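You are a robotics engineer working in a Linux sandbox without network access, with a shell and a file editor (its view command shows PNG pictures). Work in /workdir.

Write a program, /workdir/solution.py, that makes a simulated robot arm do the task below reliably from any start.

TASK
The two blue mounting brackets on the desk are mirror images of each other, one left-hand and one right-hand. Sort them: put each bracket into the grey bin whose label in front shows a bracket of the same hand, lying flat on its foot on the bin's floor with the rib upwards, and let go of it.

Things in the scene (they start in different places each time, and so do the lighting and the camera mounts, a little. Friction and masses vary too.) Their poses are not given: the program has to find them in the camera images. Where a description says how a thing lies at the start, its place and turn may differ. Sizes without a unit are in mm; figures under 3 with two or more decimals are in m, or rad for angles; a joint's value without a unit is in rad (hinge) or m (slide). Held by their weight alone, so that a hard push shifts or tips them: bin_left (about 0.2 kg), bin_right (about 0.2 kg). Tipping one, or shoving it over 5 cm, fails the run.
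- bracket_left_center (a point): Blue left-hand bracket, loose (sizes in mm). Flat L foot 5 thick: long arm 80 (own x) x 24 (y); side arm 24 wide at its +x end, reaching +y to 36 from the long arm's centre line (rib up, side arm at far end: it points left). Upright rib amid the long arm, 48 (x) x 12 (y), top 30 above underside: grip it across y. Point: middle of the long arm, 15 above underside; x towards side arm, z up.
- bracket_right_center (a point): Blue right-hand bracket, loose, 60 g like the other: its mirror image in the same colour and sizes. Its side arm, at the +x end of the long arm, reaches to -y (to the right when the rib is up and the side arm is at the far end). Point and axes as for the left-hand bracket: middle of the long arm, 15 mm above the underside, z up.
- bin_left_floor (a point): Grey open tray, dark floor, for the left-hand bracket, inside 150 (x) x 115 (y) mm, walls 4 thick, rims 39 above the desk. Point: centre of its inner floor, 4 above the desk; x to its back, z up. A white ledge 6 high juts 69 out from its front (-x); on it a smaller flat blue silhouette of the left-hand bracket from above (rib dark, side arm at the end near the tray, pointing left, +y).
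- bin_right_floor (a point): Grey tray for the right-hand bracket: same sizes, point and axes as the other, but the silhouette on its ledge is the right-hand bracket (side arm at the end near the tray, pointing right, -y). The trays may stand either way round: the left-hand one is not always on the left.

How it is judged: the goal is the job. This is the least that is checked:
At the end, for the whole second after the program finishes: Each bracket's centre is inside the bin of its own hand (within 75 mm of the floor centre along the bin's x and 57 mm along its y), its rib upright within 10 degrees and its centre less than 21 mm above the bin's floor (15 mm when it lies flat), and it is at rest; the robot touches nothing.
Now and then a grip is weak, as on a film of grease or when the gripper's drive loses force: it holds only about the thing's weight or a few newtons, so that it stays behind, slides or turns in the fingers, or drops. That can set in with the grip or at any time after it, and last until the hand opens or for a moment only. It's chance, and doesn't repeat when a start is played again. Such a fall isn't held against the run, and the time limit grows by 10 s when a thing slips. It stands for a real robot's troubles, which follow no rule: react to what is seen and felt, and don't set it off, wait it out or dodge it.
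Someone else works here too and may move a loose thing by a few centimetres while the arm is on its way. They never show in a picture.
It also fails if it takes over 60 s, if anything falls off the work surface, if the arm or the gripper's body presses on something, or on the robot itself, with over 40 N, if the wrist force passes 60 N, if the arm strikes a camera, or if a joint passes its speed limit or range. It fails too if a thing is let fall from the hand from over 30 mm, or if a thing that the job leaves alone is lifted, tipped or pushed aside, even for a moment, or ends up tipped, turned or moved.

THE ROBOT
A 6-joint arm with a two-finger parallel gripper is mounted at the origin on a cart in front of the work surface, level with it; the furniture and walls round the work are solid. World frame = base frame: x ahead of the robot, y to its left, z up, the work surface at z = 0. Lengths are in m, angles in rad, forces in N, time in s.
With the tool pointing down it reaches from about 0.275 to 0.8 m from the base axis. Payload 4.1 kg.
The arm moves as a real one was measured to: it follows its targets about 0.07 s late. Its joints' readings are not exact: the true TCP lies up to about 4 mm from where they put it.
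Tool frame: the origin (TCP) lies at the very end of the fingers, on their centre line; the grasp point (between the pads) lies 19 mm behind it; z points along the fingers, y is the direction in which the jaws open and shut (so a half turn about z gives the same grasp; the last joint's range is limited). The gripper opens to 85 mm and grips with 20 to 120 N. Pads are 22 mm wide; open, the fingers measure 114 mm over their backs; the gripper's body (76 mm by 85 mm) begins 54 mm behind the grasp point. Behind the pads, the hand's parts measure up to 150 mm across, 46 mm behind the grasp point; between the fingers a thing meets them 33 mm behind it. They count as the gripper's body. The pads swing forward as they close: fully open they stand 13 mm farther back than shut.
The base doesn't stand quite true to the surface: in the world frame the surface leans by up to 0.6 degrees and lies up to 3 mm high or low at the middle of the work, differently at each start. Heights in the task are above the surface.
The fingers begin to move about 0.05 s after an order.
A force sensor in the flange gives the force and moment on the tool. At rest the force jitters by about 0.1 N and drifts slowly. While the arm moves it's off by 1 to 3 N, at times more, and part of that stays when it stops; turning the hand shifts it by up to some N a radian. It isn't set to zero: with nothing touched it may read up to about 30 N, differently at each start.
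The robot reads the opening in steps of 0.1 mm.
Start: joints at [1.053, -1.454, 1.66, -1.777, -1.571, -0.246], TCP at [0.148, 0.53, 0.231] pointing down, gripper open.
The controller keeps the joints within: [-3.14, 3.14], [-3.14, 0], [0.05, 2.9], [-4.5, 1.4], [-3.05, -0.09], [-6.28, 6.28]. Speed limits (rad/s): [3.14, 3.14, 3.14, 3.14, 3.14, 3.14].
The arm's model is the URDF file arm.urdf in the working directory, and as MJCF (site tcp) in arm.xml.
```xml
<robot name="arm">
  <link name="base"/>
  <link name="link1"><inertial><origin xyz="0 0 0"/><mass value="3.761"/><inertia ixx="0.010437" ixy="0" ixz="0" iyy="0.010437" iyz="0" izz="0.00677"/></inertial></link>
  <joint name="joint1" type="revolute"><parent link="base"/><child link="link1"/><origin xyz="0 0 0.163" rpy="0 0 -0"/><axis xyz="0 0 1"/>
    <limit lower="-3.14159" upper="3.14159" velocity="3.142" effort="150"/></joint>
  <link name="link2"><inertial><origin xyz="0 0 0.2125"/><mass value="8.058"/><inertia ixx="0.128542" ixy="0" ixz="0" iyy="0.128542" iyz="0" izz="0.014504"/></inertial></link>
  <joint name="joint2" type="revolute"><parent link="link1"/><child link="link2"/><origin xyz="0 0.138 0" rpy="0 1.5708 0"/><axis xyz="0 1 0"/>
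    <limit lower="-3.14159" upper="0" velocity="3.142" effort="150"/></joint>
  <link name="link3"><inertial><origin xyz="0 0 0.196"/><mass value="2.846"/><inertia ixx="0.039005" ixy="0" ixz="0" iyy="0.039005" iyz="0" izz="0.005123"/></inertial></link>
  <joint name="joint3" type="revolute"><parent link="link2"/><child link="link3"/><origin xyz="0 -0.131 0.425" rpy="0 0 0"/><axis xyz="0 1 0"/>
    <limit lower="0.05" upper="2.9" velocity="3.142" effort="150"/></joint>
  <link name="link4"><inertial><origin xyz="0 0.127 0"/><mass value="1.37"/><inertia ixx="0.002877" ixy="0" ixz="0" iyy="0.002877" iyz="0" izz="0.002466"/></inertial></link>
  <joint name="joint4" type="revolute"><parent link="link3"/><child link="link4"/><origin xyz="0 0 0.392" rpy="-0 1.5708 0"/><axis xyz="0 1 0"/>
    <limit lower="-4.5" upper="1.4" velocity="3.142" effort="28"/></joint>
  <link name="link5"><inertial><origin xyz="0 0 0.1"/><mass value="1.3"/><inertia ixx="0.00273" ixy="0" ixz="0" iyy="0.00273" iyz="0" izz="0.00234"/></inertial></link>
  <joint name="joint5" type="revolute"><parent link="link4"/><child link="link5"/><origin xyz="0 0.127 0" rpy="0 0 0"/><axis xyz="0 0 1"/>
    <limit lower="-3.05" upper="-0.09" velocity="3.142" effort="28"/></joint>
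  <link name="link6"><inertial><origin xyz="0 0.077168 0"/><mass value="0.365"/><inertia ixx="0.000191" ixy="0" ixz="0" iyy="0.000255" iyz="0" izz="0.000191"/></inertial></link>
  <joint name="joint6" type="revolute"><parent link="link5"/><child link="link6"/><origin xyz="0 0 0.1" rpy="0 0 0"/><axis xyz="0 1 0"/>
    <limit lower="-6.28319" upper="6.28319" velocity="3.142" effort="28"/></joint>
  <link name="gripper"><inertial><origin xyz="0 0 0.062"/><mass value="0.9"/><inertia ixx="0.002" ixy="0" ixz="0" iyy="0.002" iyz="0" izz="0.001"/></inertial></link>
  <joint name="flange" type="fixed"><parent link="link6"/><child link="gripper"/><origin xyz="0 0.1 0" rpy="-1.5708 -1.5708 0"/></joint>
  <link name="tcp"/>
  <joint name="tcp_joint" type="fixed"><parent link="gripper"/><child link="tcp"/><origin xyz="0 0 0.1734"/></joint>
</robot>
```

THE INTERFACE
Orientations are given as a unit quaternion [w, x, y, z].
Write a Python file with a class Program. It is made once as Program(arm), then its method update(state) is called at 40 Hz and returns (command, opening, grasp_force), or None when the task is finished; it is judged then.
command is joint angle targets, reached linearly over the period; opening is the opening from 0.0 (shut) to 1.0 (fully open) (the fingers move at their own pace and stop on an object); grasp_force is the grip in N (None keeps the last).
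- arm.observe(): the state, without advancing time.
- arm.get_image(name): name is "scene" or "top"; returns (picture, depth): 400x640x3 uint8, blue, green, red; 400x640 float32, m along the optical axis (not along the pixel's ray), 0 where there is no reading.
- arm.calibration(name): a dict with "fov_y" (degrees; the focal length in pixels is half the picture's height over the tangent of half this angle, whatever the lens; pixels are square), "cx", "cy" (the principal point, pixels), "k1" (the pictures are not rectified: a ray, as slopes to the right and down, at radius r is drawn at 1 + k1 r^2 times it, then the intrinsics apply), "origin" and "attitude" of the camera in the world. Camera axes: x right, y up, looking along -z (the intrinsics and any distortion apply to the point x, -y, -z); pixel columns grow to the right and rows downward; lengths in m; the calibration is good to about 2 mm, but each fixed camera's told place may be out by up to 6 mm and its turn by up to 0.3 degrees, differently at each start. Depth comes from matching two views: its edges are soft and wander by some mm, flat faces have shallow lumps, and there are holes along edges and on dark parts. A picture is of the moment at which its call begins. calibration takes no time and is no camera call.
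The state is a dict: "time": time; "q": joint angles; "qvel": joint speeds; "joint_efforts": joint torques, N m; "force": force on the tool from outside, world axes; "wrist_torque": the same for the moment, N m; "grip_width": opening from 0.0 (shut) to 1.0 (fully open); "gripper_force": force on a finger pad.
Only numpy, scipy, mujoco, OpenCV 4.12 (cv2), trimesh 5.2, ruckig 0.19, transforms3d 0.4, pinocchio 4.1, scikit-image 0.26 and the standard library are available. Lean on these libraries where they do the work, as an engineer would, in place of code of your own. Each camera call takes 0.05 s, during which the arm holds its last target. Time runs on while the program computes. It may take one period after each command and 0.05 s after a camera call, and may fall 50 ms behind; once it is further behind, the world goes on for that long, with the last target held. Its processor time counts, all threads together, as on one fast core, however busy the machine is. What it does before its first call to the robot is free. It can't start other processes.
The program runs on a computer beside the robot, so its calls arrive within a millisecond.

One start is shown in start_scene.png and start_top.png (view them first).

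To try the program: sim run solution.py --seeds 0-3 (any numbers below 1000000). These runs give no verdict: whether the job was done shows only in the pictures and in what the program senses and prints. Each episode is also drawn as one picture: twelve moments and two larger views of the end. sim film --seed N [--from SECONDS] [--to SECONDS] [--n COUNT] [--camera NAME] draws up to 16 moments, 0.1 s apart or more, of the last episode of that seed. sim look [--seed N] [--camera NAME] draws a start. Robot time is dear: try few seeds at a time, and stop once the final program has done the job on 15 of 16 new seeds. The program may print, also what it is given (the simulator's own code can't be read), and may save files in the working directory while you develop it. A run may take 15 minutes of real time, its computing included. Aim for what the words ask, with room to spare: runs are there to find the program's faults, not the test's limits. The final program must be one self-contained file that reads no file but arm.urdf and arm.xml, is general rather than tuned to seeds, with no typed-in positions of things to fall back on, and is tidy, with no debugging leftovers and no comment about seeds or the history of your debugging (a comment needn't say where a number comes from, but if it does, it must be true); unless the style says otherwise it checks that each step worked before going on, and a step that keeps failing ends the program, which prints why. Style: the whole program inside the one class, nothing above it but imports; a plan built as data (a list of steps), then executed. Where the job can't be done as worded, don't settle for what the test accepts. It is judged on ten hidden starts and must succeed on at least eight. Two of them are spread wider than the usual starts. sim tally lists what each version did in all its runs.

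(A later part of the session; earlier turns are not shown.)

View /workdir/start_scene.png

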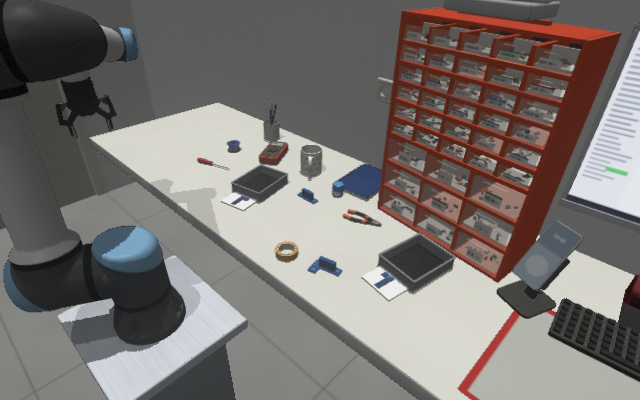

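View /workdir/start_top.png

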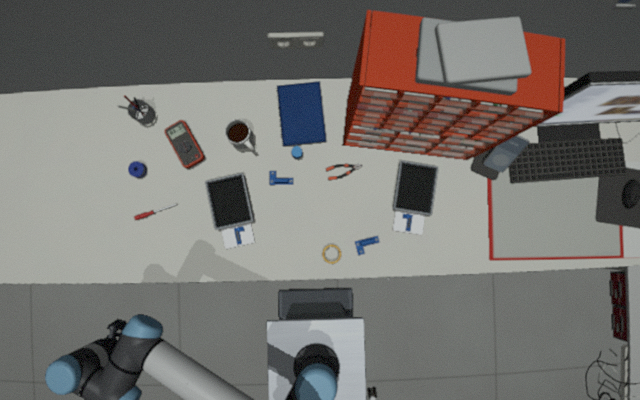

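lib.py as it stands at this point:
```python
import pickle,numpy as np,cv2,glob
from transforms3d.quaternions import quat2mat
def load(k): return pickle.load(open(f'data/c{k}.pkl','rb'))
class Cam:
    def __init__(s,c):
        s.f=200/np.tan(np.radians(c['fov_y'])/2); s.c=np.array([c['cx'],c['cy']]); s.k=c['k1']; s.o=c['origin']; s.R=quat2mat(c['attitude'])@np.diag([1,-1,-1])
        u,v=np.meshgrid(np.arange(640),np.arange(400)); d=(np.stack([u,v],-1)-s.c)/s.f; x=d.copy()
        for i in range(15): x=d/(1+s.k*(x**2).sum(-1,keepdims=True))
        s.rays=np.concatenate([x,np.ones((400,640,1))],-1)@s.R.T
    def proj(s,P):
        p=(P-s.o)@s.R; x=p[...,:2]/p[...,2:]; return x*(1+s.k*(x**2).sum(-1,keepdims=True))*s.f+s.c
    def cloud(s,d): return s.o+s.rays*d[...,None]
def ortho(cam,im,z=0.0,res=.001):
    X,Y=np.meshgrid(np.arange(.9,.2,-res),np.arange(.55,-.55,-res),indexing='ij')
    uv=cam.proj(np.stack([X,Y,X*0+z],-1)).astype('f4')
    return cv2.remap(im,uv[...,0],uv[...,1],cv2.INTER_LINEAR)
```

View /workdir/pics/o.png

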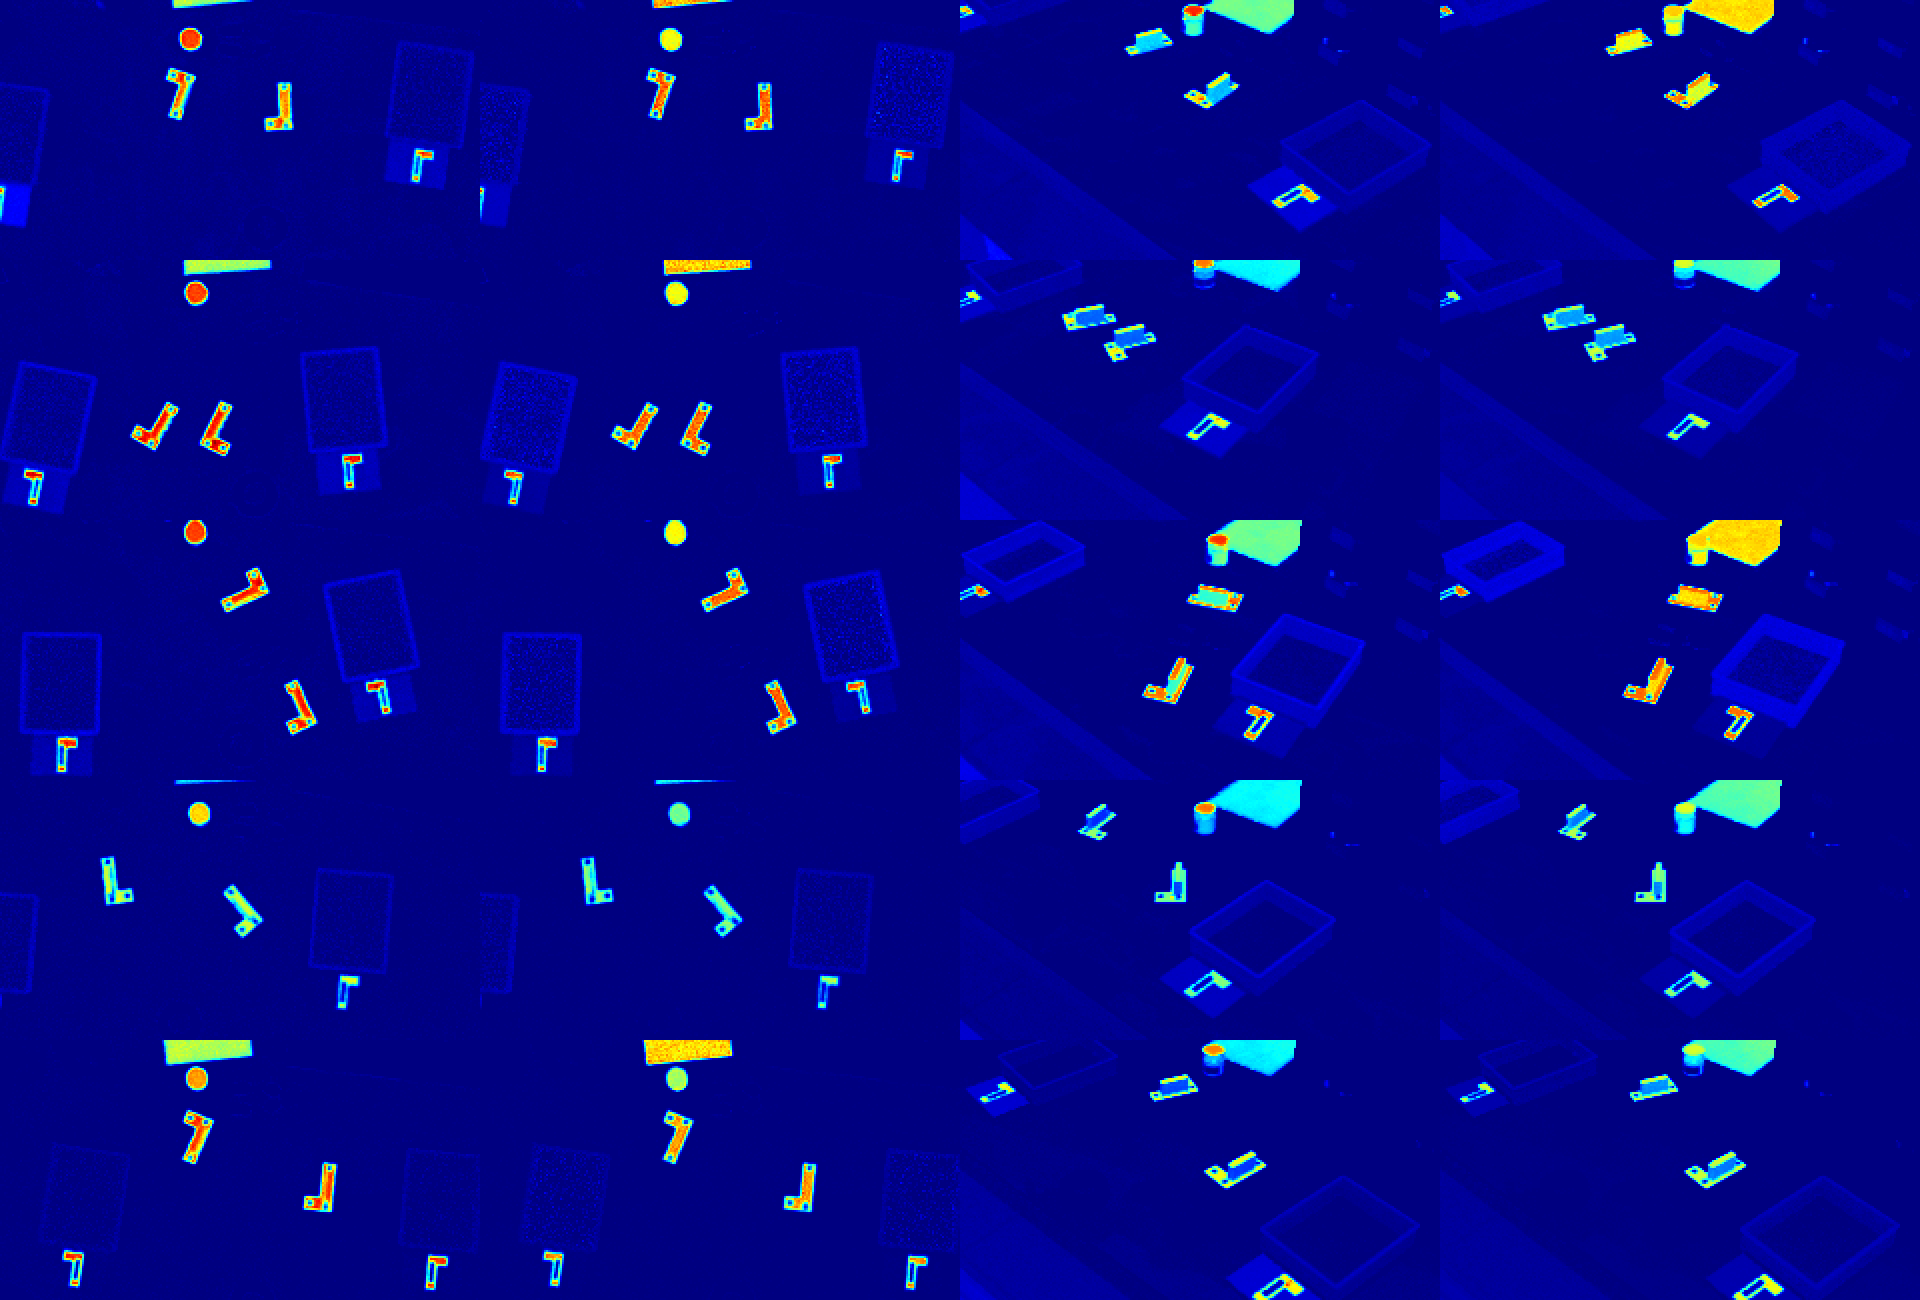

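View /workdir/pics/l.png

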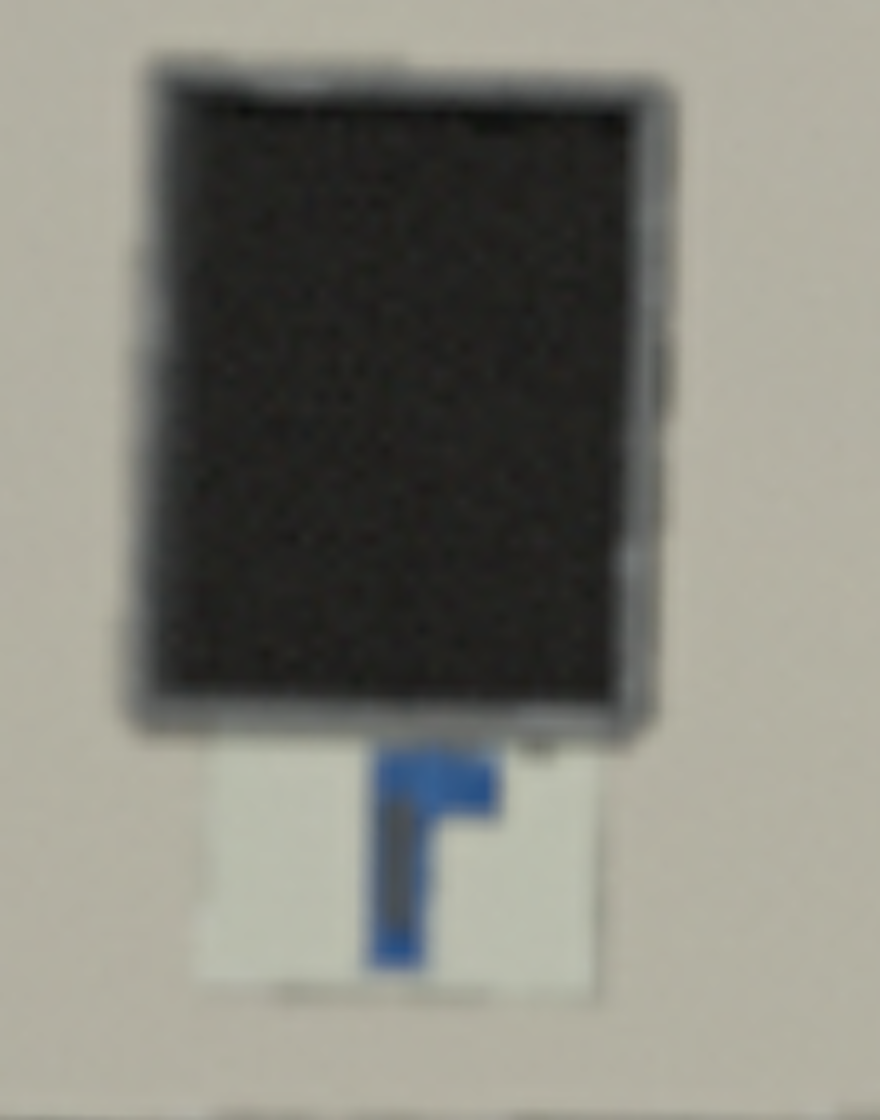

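```bash
cd /workdir; cat > drop.py <<'E'
import mujoco,numpy as np,collections
from scipy.spatial.transform import Rotation as R
m=mujoco.MjModel.from_xml_string('''<mujoco><option timestep="0.002" cone="elliptic"/><default><geom friction="0.6" solref="0.005 1"/></default><worldbody><geom type="plane" size="1 1 1"/>
<geom type="box" size=".079 .0615 .002" pos="0 0 .002"/><geom type="box" size=".079 .002 .0195" pos="0 .0595 .0195"/><geom type="box" size=".079 .002 .0195" pos="0 -.0595 .0195"/>
<geom type="box" size=".002 .0615 .0195" pos=".077 0 .0195"/><geom type="box" size=".002 .0615 .0195" pos="-.077 0 .0195"/>
<body><freejoint/><geom type="box" size=".04 .012 .0025" pos="0 0 .0025" density="2230"/><geom type="box" size=".012 .012 .0025" pos=".028 .024 .0025" density="2230"/><geom type="box" size=".024 .006 .0125" pos="0 0 .0175" density="2230"/></body></worldbody></mujoco>''')
d=mujoco.MjData(m);g=np.random.default_rng(0)
for name,yr,h,v,yawr in(('desk',(.15,.2),.05,.2,3.14),('desk',(.15,.2),.05,.35,3.14),('desk hi',(.15,.2),.1,.2,3.14),('rim par',(.04,.1),.05,.2,.3),('rim perp',(.02,.12),.05,.2,-1)):
  c=collections.Counter()
  for i in range(200):
    mujoco.mj_resetData(m,d); yaw=(g.uniform(-yawr,yawr) if yawr>0 else 1.57+g.uniform(-.3,.3))+np.pi*g.integers(2)
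    d.qpos[:3]=0,g.uniform(*yr),h; d.qpos[3:]=R.from_euler('ZY',[yaw,g.normal()*.2]).as_quat(scalar_first=True); d.qvel[1]=-v*g.uniform(.5,1)
    mujoco.mj_step(m,d,700); u=R.from_quat(d.qpos[3:],scalar_first=True).as_matrix()[2]; t=np.degrees(np.arccos(u[2]))
    c['up' if t<5 else 'lean' if t<60 else 'A' if abs(t-103.5)<4 and u[1]>.9 else 'C' if t>175 else 'B' if abs(t-140)<4 and u[1]<-.5 else 'other']+=1
  print(name,h,v,dict(c))
E
python drop.py
```

```text
desk 0.05 0.2 {'up': 200}
desk 0.05 0.35 {'up': 200}
desk hi 0.1 0.2 {'up': 200}
rim par 0.05 0.2 {'A': 80, 'B': 45, 'up': 61, 'lean': 14}
rim perp 0.05 0.2 {'lean': 144, 'C': 13, 'up': 33, 'B': 5, 'other': 3, 'A': 2}
```

```bash
cd /workdir; cat > solution.py <<'E'
import itertools
from types import SimpleNamespace

import cv2
import mujoco
import numpy as np
import ruckig
from scipy import ndimage, optimize
from scipy.spatial.transform import Rotation


class Program:
    """Sorts the left- and right-hand brackets into the trays labelled with their hand.

    The plan is a list of (step, hand). Each step is a generator that yields one command per
    period and returns None, or the reason why it failed. Poses are 4x4 matrices in the desk
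    frame: the world frame, levelled so that the desk is z = 0. Units are m, rad, N and s.
    """

    PERIOD = 0.025
    TIME_LIMIT = 60.0
    MAX_FAILURES = 4
    HANDS = {"left": 1, "right": -1}
    SORT_STEPS = ("approach", "grasp", "lift", "carry", "set_down", "release", "withdraw", "survey", "confirm")
    RECOVERY_STEPS = ("let_go", "withdraw", "survey")

    # The left-hand bracket as boxes (low corner, high corner): long arm, side arm, rib.
    BRACKET = np.array([[[-40, -12, 0], [40, 12, 5]],
                        [[16, 12, 0], [40, 36, 5]],
                        [[-24, -6, 5], [24, 6, 30]]]) / 1000
    RIB_WIDTH = 0.012
    LABEL_SCALE = 0.7
    LABEL_PLACE = np.array([-0.113, 0.0, 0.006])
    TRAY_INSIDE = np.array([0.075, 0.0575])
    TRAY_WALL = 0.004
    TRAY_FLOOR = 0.004
    TRAY_RIM = 0.039
    REACH = (0.275, 0.80)

    STROKE = 0.085
    FINGER_THICKNESS = 0.015
    OPENINGS = (0.046, 0.040, 0.034, 0.028)
    GRIP_FORCE = 40.0
    GRIP_POINT = np.array([0.002, 0.0, 0.012])  # where the finger tips go, in the bracket's frame
    CLEARANCE = 0.025
    HOVER = 0.075

    # Speed and acceleration limits: (linear speed, linear acceleration, turn rate).
    FREE = (0.55, 1.6, 1.8)
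    LOADED = (0.28, 0.9, 1.5)
    CAREFUL = (0.07, 0.5, 0.6)
    CREEP = (0.02, 0.3, 0.3)

    WINDOW = 24  # half size in pixels of the patch in which a silhouette is compared
    GOOD_MATCH = 0.7

    def __init__(self, arm):
        self.arm = arm
        self.model = mujoco.MjModel.from_xml_path("arm.xml")
        self.data = mujoco.MjData(self.model)
        self.cameras = {name: self.make_camera(arm.calibration(name)) for name in ("top", "scene")}
        self.state = arm.observe()
        self.joints = np.array(self.state["q"])
        self.opening = self.STROKE
        self.desk = np.eye(4)
        self.views, self.trays, self.brackets = {}, {}, {}
        self.obstacles = None
        self.holding = False
        self.generator = ruckig.Ruckig(4, self.PERIOD)
        self.motion, self.sample = ruckig.InputParameter(4), ruckig.OutputParameter(4)
        self.motion.synchronization = ruckig.Synchronization.Phase
        position, rotation = self.forward(self.joints)
        self.lookout = np.append(position, np.arctan2(rotation[1, 0], rotation[0, 0]))
        self.motion.current_position = self.lookout.tolist()
        self.routine = self.execute()

    def update(self, state):
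        self.state = state
        return next(self.routine, None)

    # ---------------------------------------------------------------- plan

    def build_plan(self):
        """The steps still needed, nearest bracket first."""
        hands = [hand for hand in self.HANDS if not self.is_sorted(hand)]
        hands.sort(key=lambda hand: np.linalg.norm(self.brackets[hand].pose[:2, 3] - self.lookout[:2]))
        return [(step, hand) for hand in hands for step in self.SORT_STEPS]

    def execute(self):
        plan = [("survey", None)]
        failures = {}
        while plan:
            step, hand = plan.pop(0)
            problem = yield from getattr(self, step)(hand)
            self.dbg(step, hand, problem)
            if problem:
                print(f"{self.state['time']:.1f} s: {step} ({hand or 'both'}) failed: {problem}")
                failures[step] = failures.get(step, 0) + 1
                if failures[step] >= self.MAX_FAILURES:
                    yield from self.let_go(hand)
                    print(f"Giving up: {step} failed {failures[step]} times: {problem}")
                    return
                plan = [(name, None) for name in self.RECOVERY_STEPS]
            if not plan:
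                plan = self.build_plan()
        print(f"Both brackets are in their trays after {self.state['time']:.1f} s.")

    def dbg(self, *a):
        print(f"  [{self.state['time']:.2f}] w={self.width()*1000:.1f}", self.tool().round(3), *a)

    # ---------------------------------------------------------------- steps

    def survey(self, _):
        """Find the trays and brackets with the arm out of the way."""
        yield from self.wait(0.1)
        if not self.trays:
            for name in self.cameras:
                self.level_camera(name)
        self.views = {name: self.look(name, 3) for name in self.cameras}
        problem = self.perceive()
        for h, b in self.brackets.items():
            self.dbg(h, b.pose[:3, 3].round(4), round(self.yaw(b.pose), 3), np.round(b.scores, 2), 'tray', self.trays[h].round(4))
        yield from self.wait(self.PERIOD)
        return problem

    def approach(self, hand):
        """Hover over the bracket and see that it is still where it was."""
        bracket = self.brackets[hand]
        others = self.obstacles[~self.near_bracket(self.obstacles, bracket.pose, hand)]
        self.opening = self.choose_opening(bracket.pose, others)
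        target = self.grip_target(bracket.pose)
        target[2] += self.HOVER
        problem = yield from self.travel(target, self.FREE, self.CLEARANCE)
        if problem:
            return problem
        yield from self.wait(0.1)
        score = self.agreement(self.look("scene", 1), self.solid(hand), bracket.pose)
        self.dbg('hover score', score, self.opening)
        if score < bracket.scores[1] - 0.2:
            return "the bracket has moved"

    def grasp(self, hand):
        yield from self.wait(self.PERIOD)
        problem = yield from self.move(self.grip_target(self.brackets[hand].pose), self.CAREFUL, force_limit=8.0)
        if problem:
            return problem
        yield from self.wait(0.08)
        yield from self.set_opening(0.0)
        if abs(self.width() - self.RIB_WIDTH) > 0.003:
            return f"the fingers closed to {self.width() * 1000:.0f} mm, not on the rib"
        self.holding = True

    def lift(self, hand):
        target = self.tool()
        target[2] = self.TRAY_RIM + self.GRIP_POINT[2] + self.CLEARANCE
        problem = yield from self.move(target, self.LOADED)
        if problem:
            return problem
        yield from self.wait(0.1)
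        self.held = self.pose_in_hand(hand, self.look("scene", 1))

    def carry(self, hand):
        yield from self.wait(self.PERIOD)
        for _ in range(3):
            problem = yield from self.travel(self.place_target(hand), self.LOADED, self.CLEARANCE + self.GRIP_POINT[2])
            if problem:
                return problem
            yield from self.wait(0.1)
            view = self.look("scene", 1)
            self.pose_in_hand(hand, view)
            tray, cover = self.fit_tray(view, self.trays[hand])
            self.dbg('tray shift', (tray - self.trays[hand]).round(4), cover)
            yield from self.wait(self.PERIOD)
            if cover < 0.4 or np.linalg.norm(tray[:2] - self.trays[hand][:2]) < 0.01:
                return None
            self.trays[hand] = tray
        return "the tray keeps moving"

    def set_down(self, hand):
        target = self.tool()
        target[2] = self.TRAY_FLOOR + self.GRIP_POINT[2] + 0.03
        problem = yield from self.move(target, self.CAREFUL, force_limit=5.0)
        if not problem:
            target[2] = self.TRAY_FLOOR
            problem = yield from self.move(target, self.CREEP, force_limit=4.0)
        if not self.holding:
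            return problem
        if not problem:
            return "the tray's floor was not felt"

    def release(self, _):
        self.holding = False
        yield from self.set_opening(self.OPENINGS[2])
        if self.width() < self.RIB_WIDTH + 0.005:
            return "the fingers did not open"

    def let_go(self, hand):
        if self.opening == 0.0:
            yield from self.release(hand)

    def withdraw(self, _):
        target = self.tool()
        target[2] = max(target[2], self.HOVER + self.GRIP_POINT[2])
        yield from self.move(target, self.FREE)
        return (yield from self.travel(self.lookout, self.FREE, self.CLEARANCE))

    def confirm(self, hand):
        yield from self.wait(self.PERIOD)
        if not self.is_sorted(hand):
            return "the bracket is not lying flat in its tray"

    # ---------------------------------------------------------------- geometry

    @staticmethod
    def pose(position, yaw=0.0, pitch=0.0, roll=0.0):
        matrix = np.eye(4)
        matrix[:3, :3] = Rotation.from_euler("ZYX", [yaw, pitch, roll]).as_matrix()
        matrix[:3, 3] = position
        return matrix

    @staticmethod
    def apply(pose, points):
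        return points @ pose[:3, :3].T + pose[:3, 3]

    @staticmethod
    def local(pose, points):
        return (points - pose[:3, 3]) @ pose[:3, :3]

    @staticmethod
    def yaw(pose):
        return np.arctan2(pose[1, 0], pose[0, 0])

    def tray_pose(self, tray):
        return self.pose([tray[0], tray[1], 0.0], tray[2])

    def solid(self, hand):
        """The corners of the bracket's boxes."""
        corners = np.array([list(itertools.product(*box.T)) for box in self.BRACKET])
        return corners * [1, self.HANDS[hand], 1]

    def label(self, hand):
        return self.solid(hand)[:2] * [self.LABEL_SCALE, self.LABEL_SCALE, 0]

    def near_bracket(self, points, pose, hand):
        inside = self.local(pose, points) * [1, self.HANDS[hand], 1]
        return np.any([np.all((inside > low - 0.008) & (inside < high + 0.008), axis=1)
                       for low, high in self.BRACKET], axis=0)

    def is_sorted(self, hand):
        pose = self.brackets[hand].pose
        corners = self.local(self.tray_pose(self.trays[hand]), self.apply(pose, self.solid(hand)))
        return pose[2, 2] > np.cos(0.1) and np.all(np.abs(corners[..., :2]) < self.TRAY_INSIDE + 0.004)

    def nearest_turn(self, yaw, reference):
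        """The yaw, give or take half turns, that is nearest to the reference."""
        return reference + (yaw - reference + np.pi / 2) % np.pi - np.pi / 2

    def grip_target(self, pose):
        return np.append(self.apply(pose, self.GRIP_POINT), self.nearest_turn(self.yaw(pose), self.tool()[3]))

    def place_target(self, hand):
        tray = self.trays[hand]
        return np.array([tray[0], tray[1], self.tool()[2], self.nearest_turn(tray[2], self.tool()[3])])

    def choose_opening(self, pose, others):
        """The widest opening that leaves room between the fingers' backs and other things."""
        points = np.abs(self.local(pose, others[others[:, 2] > pose[2, 3] + 0.009]))
        for opening in self.OPENINGS:
            if np.sum((points[:, 0] < 0.02) & (points[:, 1] < opening / 2 + self.FINGER_THICKNESS + 0.01)) < 3:
                break
        return opening

    # ---------------------------------------------------------------- cameras

    @staticmethod
    def make_camera(calibration):
        focal = 200 / np.tan(np.radians(calibration["fov_y"]) / 2)
        centre = np.array([calibration["cx"], calibration["cy"]])
        drawn = (np.moveaxis(np.mgrid[:400, :640][::-1], 0, -1) - centre) / focal
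        slopes = drawn
        for _ in range(8):
            slopes = drawn / (1 + calibration["k1"] * np.sum(slopes ** 2, axis=-1, keepdims=True))
        pose = np.eye(4)
        pose[:3, :3] = Rotation.from_quat(np.roll(calibration["attitude"], -1)).as_matrix() * [1, -1, -1]
        pose[:3, 3] = calibration["origin"]
        rays = np.dstack([slopes, np.ones((400, 640))]).astype(np.float32)
        return SimpleNamespace(focal=focal, centre=centre, k1=calibration["k1"], rays=rays,
                               told=pose, pose=pose, desk=np.eye(4))

    def project(self, camera, points):
        seen = self.local(camera.pose, points)
        slopes = seen[..., :2] / seen[..., 2:]
        return slopes * (1 + camera.k1 * np.sum(slopes ** 2, axis=-1, keepdims=True)) * camera.focal + camera.centre

    def on_level(self, camera, pixel, height):
        """Where the ray through a pixel meets a level plane."""
        column, row = np.clip(np.round(pixel).astype(int), 0, [639, 399])
        ray = camera.pose[:3, :3] @ camera.rays[row, column]
        return camera.pose[:3, 3] + ray * (height - camera.pose[2, 3]) / ray[2]

    def within_reach(self, points):
        radius = np.hypot(points[..., 0], points[..., 1])
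        return (points[..., 0] > 0.2) & (radius > self.REACH[0]) & (radius < self.REACH[1])

    def look(self, name, frames):
        """Average some pictures into a point cloud and a soft mask of what is blue."""
        camera = self.cameras[name]
        pictures, depths = zip(*[self.arm.get_image(name) for _ in range(frames)])
        picture = np.mean(pictures, axis=0, dtype=np.float32)
        readings = np.count_nonzero(depths, axis=0).astype(np.float32)
        depth = np.sum(depths, axis=0) / np.maximum(readings, 1)
        points = cv2.transform(camera.rays * depth[..., None], camera.pose[:3])
        points[readings == 0] = np.nan
        sparse = points[::4, ::4]
        bare = self.within_reach(sparse) & (np.abs(sparse[..., 2]) < 0.015)
        picture /= np.median(picture[::4, ::4][bare], axis=0)
        blueness = (picture[..., 0] - picture[..., 2]) / (picture[..., 0] + picture[..., 2] + 0.3)
        strong = np.percentile(blueness[blueness > 0.12], 80)
        blue = np.clip((blueness / strong - 0.2) / 0.25, 0, 1).astype(np.float32)
        padded = np.pad(blue, 2 * self.WINDOW)
        return SimpleNamespace(camera=camera, points=points, bare=sparse[bare], blue=blue, padded=padded)

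    def level_camera(self, name):
        """Fit the desk's plane and express the camera's pose relative to it."""
        camera = self.cameras[name]
        camera.pose = camera.told
        points = self.look(name, 1).bare
        design = np.column_stack([points[:, :2], np.ones(len(points))])
        keep = np.ones(len(points), bool)
        for _ in range(4):
            plane = np.linalg.lstsq(design[keep], points[keep, 2], rcond=None)[0]
            residual = points[:, 2] - design @ plane
            keep = np.abs(residual) < 2.2 * residual[keep].std()
        camera.desk = self.pose([0, 0, plane[2]], 0.0, -plane[0], plane[1])
        camera.pose = np.linalg.inv(camera.desk) @ camera.told

    # ---------------------------------------------------------------- silhouettes

    def silhouette(self, camera, boxes, pose):
        """Draw the boxes: the coverage per pixel, the pixels worth comparing and the patch's corner."""
        fine, size = 4, 2 * self.WINDOW
        pixels = self.project(camera, self.apply(pose, boxes))
        corner = np.round(pixels.mean(axis=(0, 1))).astype(int) - self.WINDOW
        canvas = np.zeros((size * fine, size * fine), np.uint8)
        for box in ((pixels - corner + 0.5) * fine - 0.5) * 16:
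            cv2.fillConvexPoly(canvas, cv2.convexHull(box.astype(np.int32)), 255, cv2.LINE_8, 4)
        shape = cv2.resize(canvas, (size, size), interpolation=cv2.INTER_AREA).astype(np.float32) / 255
        return shape, cv2.dilate(shape, np.ones((5, 5), np.uint8)), corner

    def patch(self, view, corner, size):
        column, row = np.clip(corner + 2 * self.WINDOW, 0, np.array(view.padded.shape[::-1]) - size)
        return view.padded[row:row + size, column:column + size]

    def agreement(self, view, boxes, pose):
        """1 if the blue in the picture is just the silhouette, 0 if there is no blue."""
        shape, weight, corner = self.silhouette(view.camera, boxes, pose)
        error = (self.patch(view, corner, len(shape)) - shape) * weight
        return 1 - float(np.sum(error ** 2) / np.sum(shape ** 2))

    def slide(self, view, boxes, pose, span=8):
        """Shift a pose, at its height, to where its silhouette matches best: (agreement, pose)."""
        shape, weight, corner = self.silhouette(view.camera, boxes, pose)
        errors = cv2.matchTemplate(self.patch(view, corner - span, len(shape) + 2 * span), shape,
                                   cv2.TM_SQDIFF, mask=weight)
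        error, _, place, _ = cv2.minMaxLoc(errors)
        pixel = self.project(view.camera, pose[:3, 3])
        moved = pose.copy()
        moved[:3, 3] += (self.on_level(view.camera, pixel + place - span, pose[2, 3])
                         - self.on_level(view.camera, pixel, pose[2, 3]))
        return 1 - error / np.sum(shape ** 2), moved

    def refine(self, views, boxes, pose, axes=(0, 1, 5)):
        """Polish a pose along the given axes (shifts x, y, z, then turns about them)."""
        def varied(values):
            step = np.zeros(6)
            step[list(axes)] = values
            result = pose.copy()
            result[:3, :3] = cv2.Rodrigues(step[3:] * 0.1)[0] @ pose[:3, :3]
            result[:3, 3] += step[:3] * 0.003
            return result

        count = len(axes)
        best = optimize.minimize(
            lambda values: -np.mean([self.agreement(view, boxes, varied(values)) for view in views]),
            np.zeros(count), method="Nelder-Mead",
            options={"initial_simplex": np.vstack([np.eye(count), np.full(count, -0.5)]),
                     "xatol": 0.05, "fatol": 0.002, "maxfev": 40 * count})
        return -best.fun, varied(best.x)

    def search(self, view, boxes, place):
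        """The best level pose of the boxes near a place, at any yaw: (agreement, pose)."""
        trials = [self.slide(view, boxes, self.pose(place, yaw)) for yaw in np.arange(24) * np.pi / 12]
        score, pose = max(trials, key=lambda trial: trial[0])
        return self.refine([view], boxes, pose) if score > 0.45 else (score, pose)

    # ---------------------------------------------------------------- perception

    def perceive(self):
        top = self.views["top"]
        places = self.blue_places(top)
        first = not self.trays
        if first:
            problem = self.find_trays(places)
            if problem:
                return problem
        for hand in self.HANDS:
            self.trays[hand] = self.fit_tray(top, self.trays[hand])[0]
        for hand in self.HANDS:
            score, pose = max((self.search(top, self.solid(hand), self.supported(place)) for place in places),
                              key=lambda trial: trial[0])
            if score < self.GOOD_MATCH:
                return f"the {hand}-hand bracket is not to be seen upright"
            self.brackets[hand] = SimpleNamespace(pose=pose)
        if first:
            self.align_cameras()
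            return self.perceive()
        for hand, bracket in self.brackets.items():
            bracket.scores = [self.agreement(view, self.solid(hand), bracket.pose) for view in self.views.values()]
        points = top.points.reshape(-1, 3)
        self.obstacles = points[(points[:, 2] > 0.009) & (points[:, 0] > 0.28) & (np.hypot(*points[:, :2].T) < 0.95)]

    def blue_places(self, view):
        """Desk points under the blue blobs that are about a bracket's size."""
        _, _, stats, centres = cv2.connectedComponentsWithStats((view.blue > 0.5).astype(np.uint8))
        places = [self.on_level(view.camera, centre, 0.0)
                  for centre, area in zip(centres, stats[:, cv2.CC_STAT_AREA]) if 40 < area < 900]
        return [place for place in places if self.within_reach(place)]

    def supported(self, place):
        """The place raised to a tray's floor if it lies in one."""
        in_tray = any(np.all(np.abs(self.local(self.tray_pose(tray), place)[:2]) < self.TRAY_INSIDE)
                      for tray in self.trays.values())
        return np.array([place[0], place[1], self.TRAY_FLOOR if in_tray else 0.0])

    def find_trays(self, places):
        """A tray is a label's silhouette with a ring of walls behind it."""
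        top = self.views["top"]
        found = {}
        self.labels = {}
        for place in places:
            fits = {hand: self.search(top, self.label(hand), place + [0, 0, self.LABEL_PLACE[2]])
                    for hand in self.HANDS}
            hand = max(fits, key=lambda name: fits[name][0])
            score, pose = fits[hand]
            if score < 0.5:
                continue
            guess = np.append(self.apply(pose, -self.LABEL_PLACE)[:2], self.yaw(pose))
            tray, cover = self.fit_tray(top, guess)
            self.dbg('label', hand, [round(f[0], 2) for f in fits.values()], (tray - guess).round(3), cover)
            if cover > 0.7 and score > found.get(hand, (0,))[0]:
                found[hand] = score, tray
                self.labels[hand] = pose
        if len(found) < len(self.HANDS):
            return "a tray of each hand is not to be seen"
        self.trays = {hand: tray for hand, (_, tray) in found.items()}

    def fit_tray(self, view, guess):
        """Fit (x, y, yaw) to the points at wall height; also the share of the walls that is seen."""
        points = view.points[(view.points[..., 2] > 0.017) & (view.points[..., 2] < self.TRAY_RIM + 0.006)
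                             & (view.blue < 0.2)]
        half = self.TRAY_INSIDE + self.TRAY_WALL / 2
        points = points[np.all(np.abs(self.local(self.tray_pose(guess), points)[:, :2]) < half + 0.045, axis=1)]
        if len(points) < 50:
            return guess, 0.0

        def off_wall(tray):
            return np.max(np.abs(self.local(self.tray_pose(tray), points)[:, :2]) - half, axis=1)

        tray = guess
        for scale in (0.015, 0.004):
            tray = optimize.least_squares(off_wall, tray, loss="cauchy", f_scale=scale, x_scale=[1, 1, 10],
                                          max_nfev=15).x
        walls = points[np.abs(off_wall(tray)) < 0.005, :2] - tray[:2]
        sectors = np.histogram(np.arctan2(walls[:, 1], walls[:, 0]), 24, (-np.pi, np.pi))[0]
        return tray, np.mean(sectors > 1)

    def align_cameras(self):
        """Move each camera half way towards the other's view of the labels and brackets."""
        top, scene = self.views["top"], self.views["scene"]
        marks = [(self.label(hand), self.labels[hand]) for hand in self.HANDS]
        marks += [(self.solid(hand), self.brackets[hand].pose) for hand in self.HANDS]
        shifts = []
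        for boxes, pose in marks:
            score, seen = self.refine([scene], boxes, self.slide(scene, boxes, pose)[1], (0, 1))
            self.dbg('align', round(score, 2), (seen - pose)[:2, 3].round(4))
            if score > 0.6:
                shifts.append((seen - pose)[:3, 3])
        shift = np.median(shifts, axis=0) / 2 if shifts else np.zeros(3)
        for view, sign in ((top, 1), (scene, -1)):
            view.camera.pose = self.pose(sign * shift) @ view.camera.pose
            view.points += sign * shift
        self.desk = (top.camera.desk + scene.camera.desk) / 2

    def pose_in_hand(self, hand, view):
        tool = self.tool()
        best = None
        for turn in (0, np.pi):
            nominal = self.pose(tool[:3], tool[3] + turn) @ self.pose(-self.GRIP_POINT)
            score, pose = self.refine([view], self.solid(hand), self.slide(view, self.solid(hand), nominal)[1], (0, 1))
            self.dbg('inhand', round(self.agreement(view, self.solid(hand), nominal), 2), round(score, 2), (pose - nominal)[:3, 3].round(4))
        return best

    # ---------------------------------------------------------------- arm

    def forward(self, joints):
        self.data.qpos[:] = joints
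        mujoco.mj_kinematics(self.model, self.data)
        mujoco.mj_comPos(self.model, self.data)
        site = self.data.site("tcp")
        return site.xpos.copy(), site.xmat.reshape(3, 3).copy()

    def inverse(self, tool):
        """Joint angles, near the present ones, for the tool pointing down at (x, y, z, yaw)."""
        goal = self.desk @ self.pose(tool[:3], tool[3], 0.0, np.pi)
        joints, jacobian = self.joints.copy(), np.zeros((6, 6))
        for _ in range(3):
            position, rotation = self.forward(joints)
            error = np.append(goal[:3, 3] - position, Rotation.from_matrix(goal[:3, :3] @ rotation.T).as_rotvec())
            mujoco.mj_jacSite(self.model, self.data, jacobian[:3], jacobian[3:], self.model.site("tcp").id)
            joints += np.linalg.solve(jacobian.T @ jacobian + 1e-5 * np.eye(6), jacobian.T @ error)
        return joints

    def tool(self):
        """The commanded (x, y, z, yaw) of the finger tips."""
        return np.array(self.motion.current_position)

    def width(self):
        return self.state["grip_width"] * self.STROKE

    def command(self):
        return self.joints, self.opening / self.STROKE, self.GRIP_FORCE

    def wait(self, seconds):
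        for _ in range(round(seconds / self.PERIOD)):
            yield self.command()

    def set_opening(self, opening):
        """Order an opening and wait until the fingers stand still."""
        self.opening = opening
        yield from self.wait(0.15)
        for _ in range(20):
            before = self.width()
            yield from self.wait(0.075)
            if abs(self.width() - before) < 0.0003:
                return

    def move(self, target, limits, force_limit=25.0):
        """Move in a straight line; stop, and say why, on contact or if the bracket is lost."""
        speed, acceleration, turn_rate = limits
        offset = target[:3] - self.tool()[:3]
        share = np.maximum(np.abs(offset) / max(np.linalg.norm(offset), 1e-9), 0.05)
        self.motion.control_interface = ruckig.ControlInterface.Position
        self.motion.target_position = target.tolist()
        self.motion.max_velocity = [*(speed * share), turn_rate]
        self.motion.max_acceleration = [*(acceleration * share), 5.0]
        self.motion.max_jerk = [*(12.0 * share), 40.0]
        unloaded = np.array(self.state["force"])
        peak = 0
        while self.generator.update(self.motion, self.sample) == ruckig.Result.Working:
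            yield self.advance()
            force = np.linalg.norm(self.state["force"] - unloaded)
            peak = max(peak, force)
            if force > force_limit:
                yield from self.brake()
                self.dbg('contact', force, self.state["force"] - unloaded)
                return f"met a force of {force:.0f} N"
            if self.holding and self.width() < self.RIB_WIDTH / 2:
                self.holding = False
                yield from self.brake()
                return "the bracket slipped out of the fingers"
        yield self.advance()
        self.dbg('peak', round(peak, 1))

    def advance(self):
        self.sample.pass_to_input(self.motion)
        self.joints = self.inverse(self.tool())
        return self.command()

    def brake(self):
        self.motion.control_interface = ruckig.ControlInterface.Velocity
        self.motion.max_acceleration = [3.0, 3.0, 3.0, 10.0]
        self.motion.max_jerk = [60.0, 60.0, 60.0, 150.0]
        while self.generator.update(self.motion, self.sample) == ruckig.Result.Working:
            yield self.advance()
        yield self.advance()

    def safe_height(self, start, end):
        """The height that the finger tips must pass for the hand to clear all things on a line."""
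        line = end[:2] - start[:2]
        offsets = self.obstacles[:, :2] - start[:2]
        along = np.clip(offsets @ line / max(line @ line, 1e-9), 0, 1)
        distance = np.linalg.norm(offsets - along[:, None] * line, axis=1)
        needed = self.obstacles[distance < 0.065, 2]
        return np.sort(needed)[-3] if len(needed) > 2 else 0.0

    def travel(self, target, limits, clearance):
        """Cross the desk over low things and round tall ones."""
        start = self.tool()
        middle = (start + target) / 2
        routes = [[target]]
        for radius in (0.55, 0.45, 0.35):
            routes.append([np.append(middle[:2] * radius / np.hypot(*middle[:2]), middle[2:]), target])
        options = []
        for route in routes:
            legs = list(zip([start] + route, route))
            line = np.vstack([np.linspace(a[:2], b[:2], 20) for a, b in legs])
            if np.hypot(*line.T).min() < min(0.3, np.hypot(*start[:2]), np.hypot(*target[:2])) - 0.01:
                continue
            height = max(self.safe_height(a, b) for a, b in legs) + clearance
            options.append((max(height, 0.15) + 0.01 * len(route), height, route))
        _, height, route = min(options, key=lambda option: option[0])
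        self.dbg('route', len(route), height)
        waypoints = [np.array([x, y, max(z, height), yaw]) for x, y, z, yaw in [start] + route] + [target]
        for waypoint in waypoints:
            if np.linalg.norm(waypoint - self.tool()) > 0.001:
                problem = yield from self.move(waypoint, limits)
                if problem:
                    return problem
E
cat > off.py <<'E'
import sys,time,itertools
from lib import *
from solution import Program
class Arm:
    def __init__(s,d): s.d=d; s.i={n:itertools.cycle(d[n]) for n in('top','scene')}
    def calibration(s,n): return s.d[n+'_cal']
    def observe(s): return s.d['st']
    def get_image(s,n): return next(s.i[n])
if __name__=='__main__':
  cv2.setNumThreads(1)
  for k in sys.argv[1:]:
    p=Program(Arm(load(k))); p.dbg=lambda *a:print('  ',*a); t=time.process_time(); g=p.survey(None)
    try:
        while 1: next(g)
    except StopIteration as e: print(k,'->',e.value,round(time.process_time()-t,2))
E
OMP_NUM_THREADS=1 python off.py 0 1 2 3 4 5 6 7
```

```text
   label left [np.float64(0.53), np.float64(0.51)] [0. 0. 0.] 0.0
   label left [np.float64(0.66), np.float64(0.61)] [0. 0. 0.] 0.0
   label right [np.float64(0.71), np.float64(0.74)] [0. 0. 0.] 0.0
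   label right [np.float64(0.6), np.float64(0.83)] [ 0.002 -0.002 -0.012] 1.0
   label left [np.float64(0.86), np.float64(0.63)] [-0.     0.    -0.023] 1.0
   align 0.93 [-0.0094  0.0014]
   align 0.88 [-0.0076  0.0038]
   align 0.91 [-0.0087  0.0022]
   align 0.87 [-0.0101  0.0017]
   left [0.5816 0.0812 0.    ] -0.361 [0.87 0.91] tray [ 0.5247  0.3713 -0.1826]
   right [ 0.5597 -0.0879  0.    ] 3.107 [0.9  0.86] tray [ 0.5689 -0.3233 -0.1821]
0 -> None 1.22
   label left [np.float64(0.55), np.float64(0.52)] [0. 0. 0.] 0.0
   label left [np.float64(0.63), np.float64(0.62)] [-0.022 -0.022  0.119] 0.2916666666666667
   label left [np.float64(0.63), np.float64(0.59)] [0. 0. 0.] 0.0
   label left [np.float64(0.88), np.float64(0.64)] [ 0.003 -0.    -0.003] 1.0
   label right [np.float64(0.65), np.float64(0.85)] [ 0.002  0.001 -0.   ] 1.0
   align 0.85 [0.0027 0.0086]
   align 0.88 [0.0019 0.011 ]
   align 0.9 [0.0025 0.009 ]
   align 0.89 [0.002  0.0083]
   left [ 0.4816 -0.0111  0.    ] -0.296 [0.93 0.89] tray [ 0.5041 -0.2039  0.0344]
   right [0.6629 0.1842 0.    ] -1.478 [0.92 0.88] tray [ 0.4621  0.3111 -0.1417]
1 -> None 1.19
   label left [np.float64(0.54), np.float64(0.51)] [0. 0. 0.] 0.0
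   label right [np.float64(0.59), np.float64(0.63)] [0. 0. 0.] 0.0
   label left [np.float64(0.64), np.float64(0.61)] [0. 0. 0.] 0.0
   label right [np.float64(0.64), np.float64(0.84)] [ 0.001 -0.    -0.01 ] 1.0
   label left [np.float64(0.86), np.float64(0.63)] [0.002 0.002 0.028] 1.0
   align 0.89 [-0.0035 -0.0021]
   align 0.86 [-0.0044 -0.0021]
   align 0.92 [-0.0036 -0.0019]
   align 0.94 [-0.0047 -0.0023]
   left [0.4828 0.0365 0.    ] 2.693 [0.91 0.92] tray [ 0.4927  0.3034 -0.1895]
   right [0.4818 0.125  0.    ] 2.604 [0.91 0.93] tray [ 0.523  -0.1678  0.0742]
2 -> None 1.3
   label right [np.float64(0.62), np.float64(0.62)] [0. 0. 0.] 0.0
   label left [np.float64(0.67), np.float64(0.65)] [ 0.002 -0.156 -0.198] 0.3333333333333333
   label left [np.float64(0.89), np.float64(0.63)] [0.002 0.003 0.024] 1.0
   label right [np.float64(0.63), np.float64(0.84)] [-0.001  0.005  0.016] 1.0
   align 0.86 [ 0.0059 -0.0084]
   align 0.91 [ 0.0042 -0.008 ]
   align 0.92 [ 0.0046 -0.0082]
   align 0.9 [ 0.0045 -0.0088]
   left [ 0.5979 -0.0327  0.    ] -1.151 [0.92 0.92] tray [ 0.544  -0.2319  0.1773]
   right [ 0.4228 -0.1193  0.    ] -2.724 [0.89 0.89] tray [ 0.4605  0.2627 -0.0509]
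3 -> None 1.05
   label right [np.float64(0.51), np.float64(0.53)] [-0.024  0.031 -0.089] 0.20833333333333334
   label left [np.float64(0.62), np.float64(0.62)] [0. 0. 0.] 0.0
   label right [np.float64(0.58), np.float64(0.62)] [ 0.04  -0.032 -0.25 ] 0.20833333333333334
   label left [np.float64(0.86), np.float64(0.62)] [0.003 0.004 0.047] 1.0
   label right [np.float64(0.6), np.float64(0.87)] [ 0.001  0.001 -0.008] 1.0
   align 0.82 [0.0037 0.0008]
   align 0.87 [-0.0006  0.0018]
   align 0.89 [0.0026 0.0018]
   align 0.87 [0.002  0.0026]
   left [ 0.5632 -0.1128  0.    ] -0.675 [0.9  0.89] tray [ 0.5662 -0.3375 -0.0766]
   right [0.5545 0.0614 0.    ] -0.569 [0.9  0.87] tray [ 0.5389  0.321  -0.2054]
4 -> None 1.22
   label left [np.float64(0.54), np.float64(0.54)] [0. 0. 0.] 0.0
   label left [np.float64(0.64), np.float64(0.59)] [0. 0. 0.] 0.0
   label right [np.float64(0.58), np.float64(0.59)] [-0.008 -0.009  0.019] 0.125
   label right [np.float64(0.56), np.float64(0.84)] [ 0.002  0.    -0.011] 1.0
   label left [np.float64(0.89), np.float64(0.6)] [ 0.001  0.002 -0.003] 1.0
   align 0.88 [0.0001 0.0053]
   align 0.85 [0.0012 0.0058]
   align 0.89 [0.0016 0.0053]
   align 0.87 [0.0018 0.0071]
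   left [0.5651 0.1949 0.    ] -2.985 [0.89 0.88] tray [ 0.4582  0.3747 -0.0616]
   right [ 0.5282 -0.0261  0.    ] -2.402 [0.94 0.86] tray [ 0.5058 -0.2012 -0.0866]
5 -> None 1.27
   label left [np.float64(0.54), np.float64(0.52)] [0. 0. 0.] 0.0
   label left [np.float64(0.63), np.float64(0.6)] [ 0.006 -0.031  0.165] 0.16666666666666666
   label right [np.float64(0.62), np.float64(0.65)] [-0.005 -0.002 -0.193] 0.25
   label left [np.float64(0.83), np.float64(0.59)] [ 0.    -0.001  0.003] 1.0
   label right [np.float64(0.57), np.float64(0.82)] [ 0.002 -0.004 -0.021] 1.0
   align 0.85 [-0.0012  0.0009]
   align 0.83 [ 0.0043 -0.0018]
   align 0.91 [0.0019 0.0006]
   align 0.9 [ 0.0028 -0.0007]
   left [0.5988 0.0423 0.    ] -0.444 [0.9 0.9] tray [ 0.5086  0.223  -0.1658]
   right [ 0.5155 -0.1634  0.    ] 3.008 [0.89 0.9 ] tray [ 0.4869 -0.3416 -0.1312]
6 -> None 1.37
   label left [np.float64(0.54), np.float64(0.5)] [0. 0. 0.] 0.0
   label left [np.float64(0.61), np.float64(0.59)] [ 0.039  0.017 -1.038] 0.16666666666666666
   label left [np.float64(0.88), np.float64(0.62)] [ 0.002 -0.     0.006] 1.0
   label left [np.float64(0.68), np.float64(0.68)] [ 0.006 -0.019 -0.016] 0.2916666666666667
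   label right [np.float64(0.63), np.float64(0.88)] [0.003 0.002 0.003] 1.0
   align 0.86 [-0.0058  0.0005]
   align 0.86 [-0.0019  0.0035]
   align 0.88 [-0.0053  0.0003]
   align 0.88 [-0.0038 -0.0002]
   left [ 0.4278 -0.2092  0.    ] -1.605 [0.92 0.88] tray [ 0.5602 -0.3755 -0.1056]
   right [ 0.6125 -0.0246  0.    ] 2.869 [0.92 0.87] tray [0.5252 0.414  0.1327]
7 -> None 1.27
```

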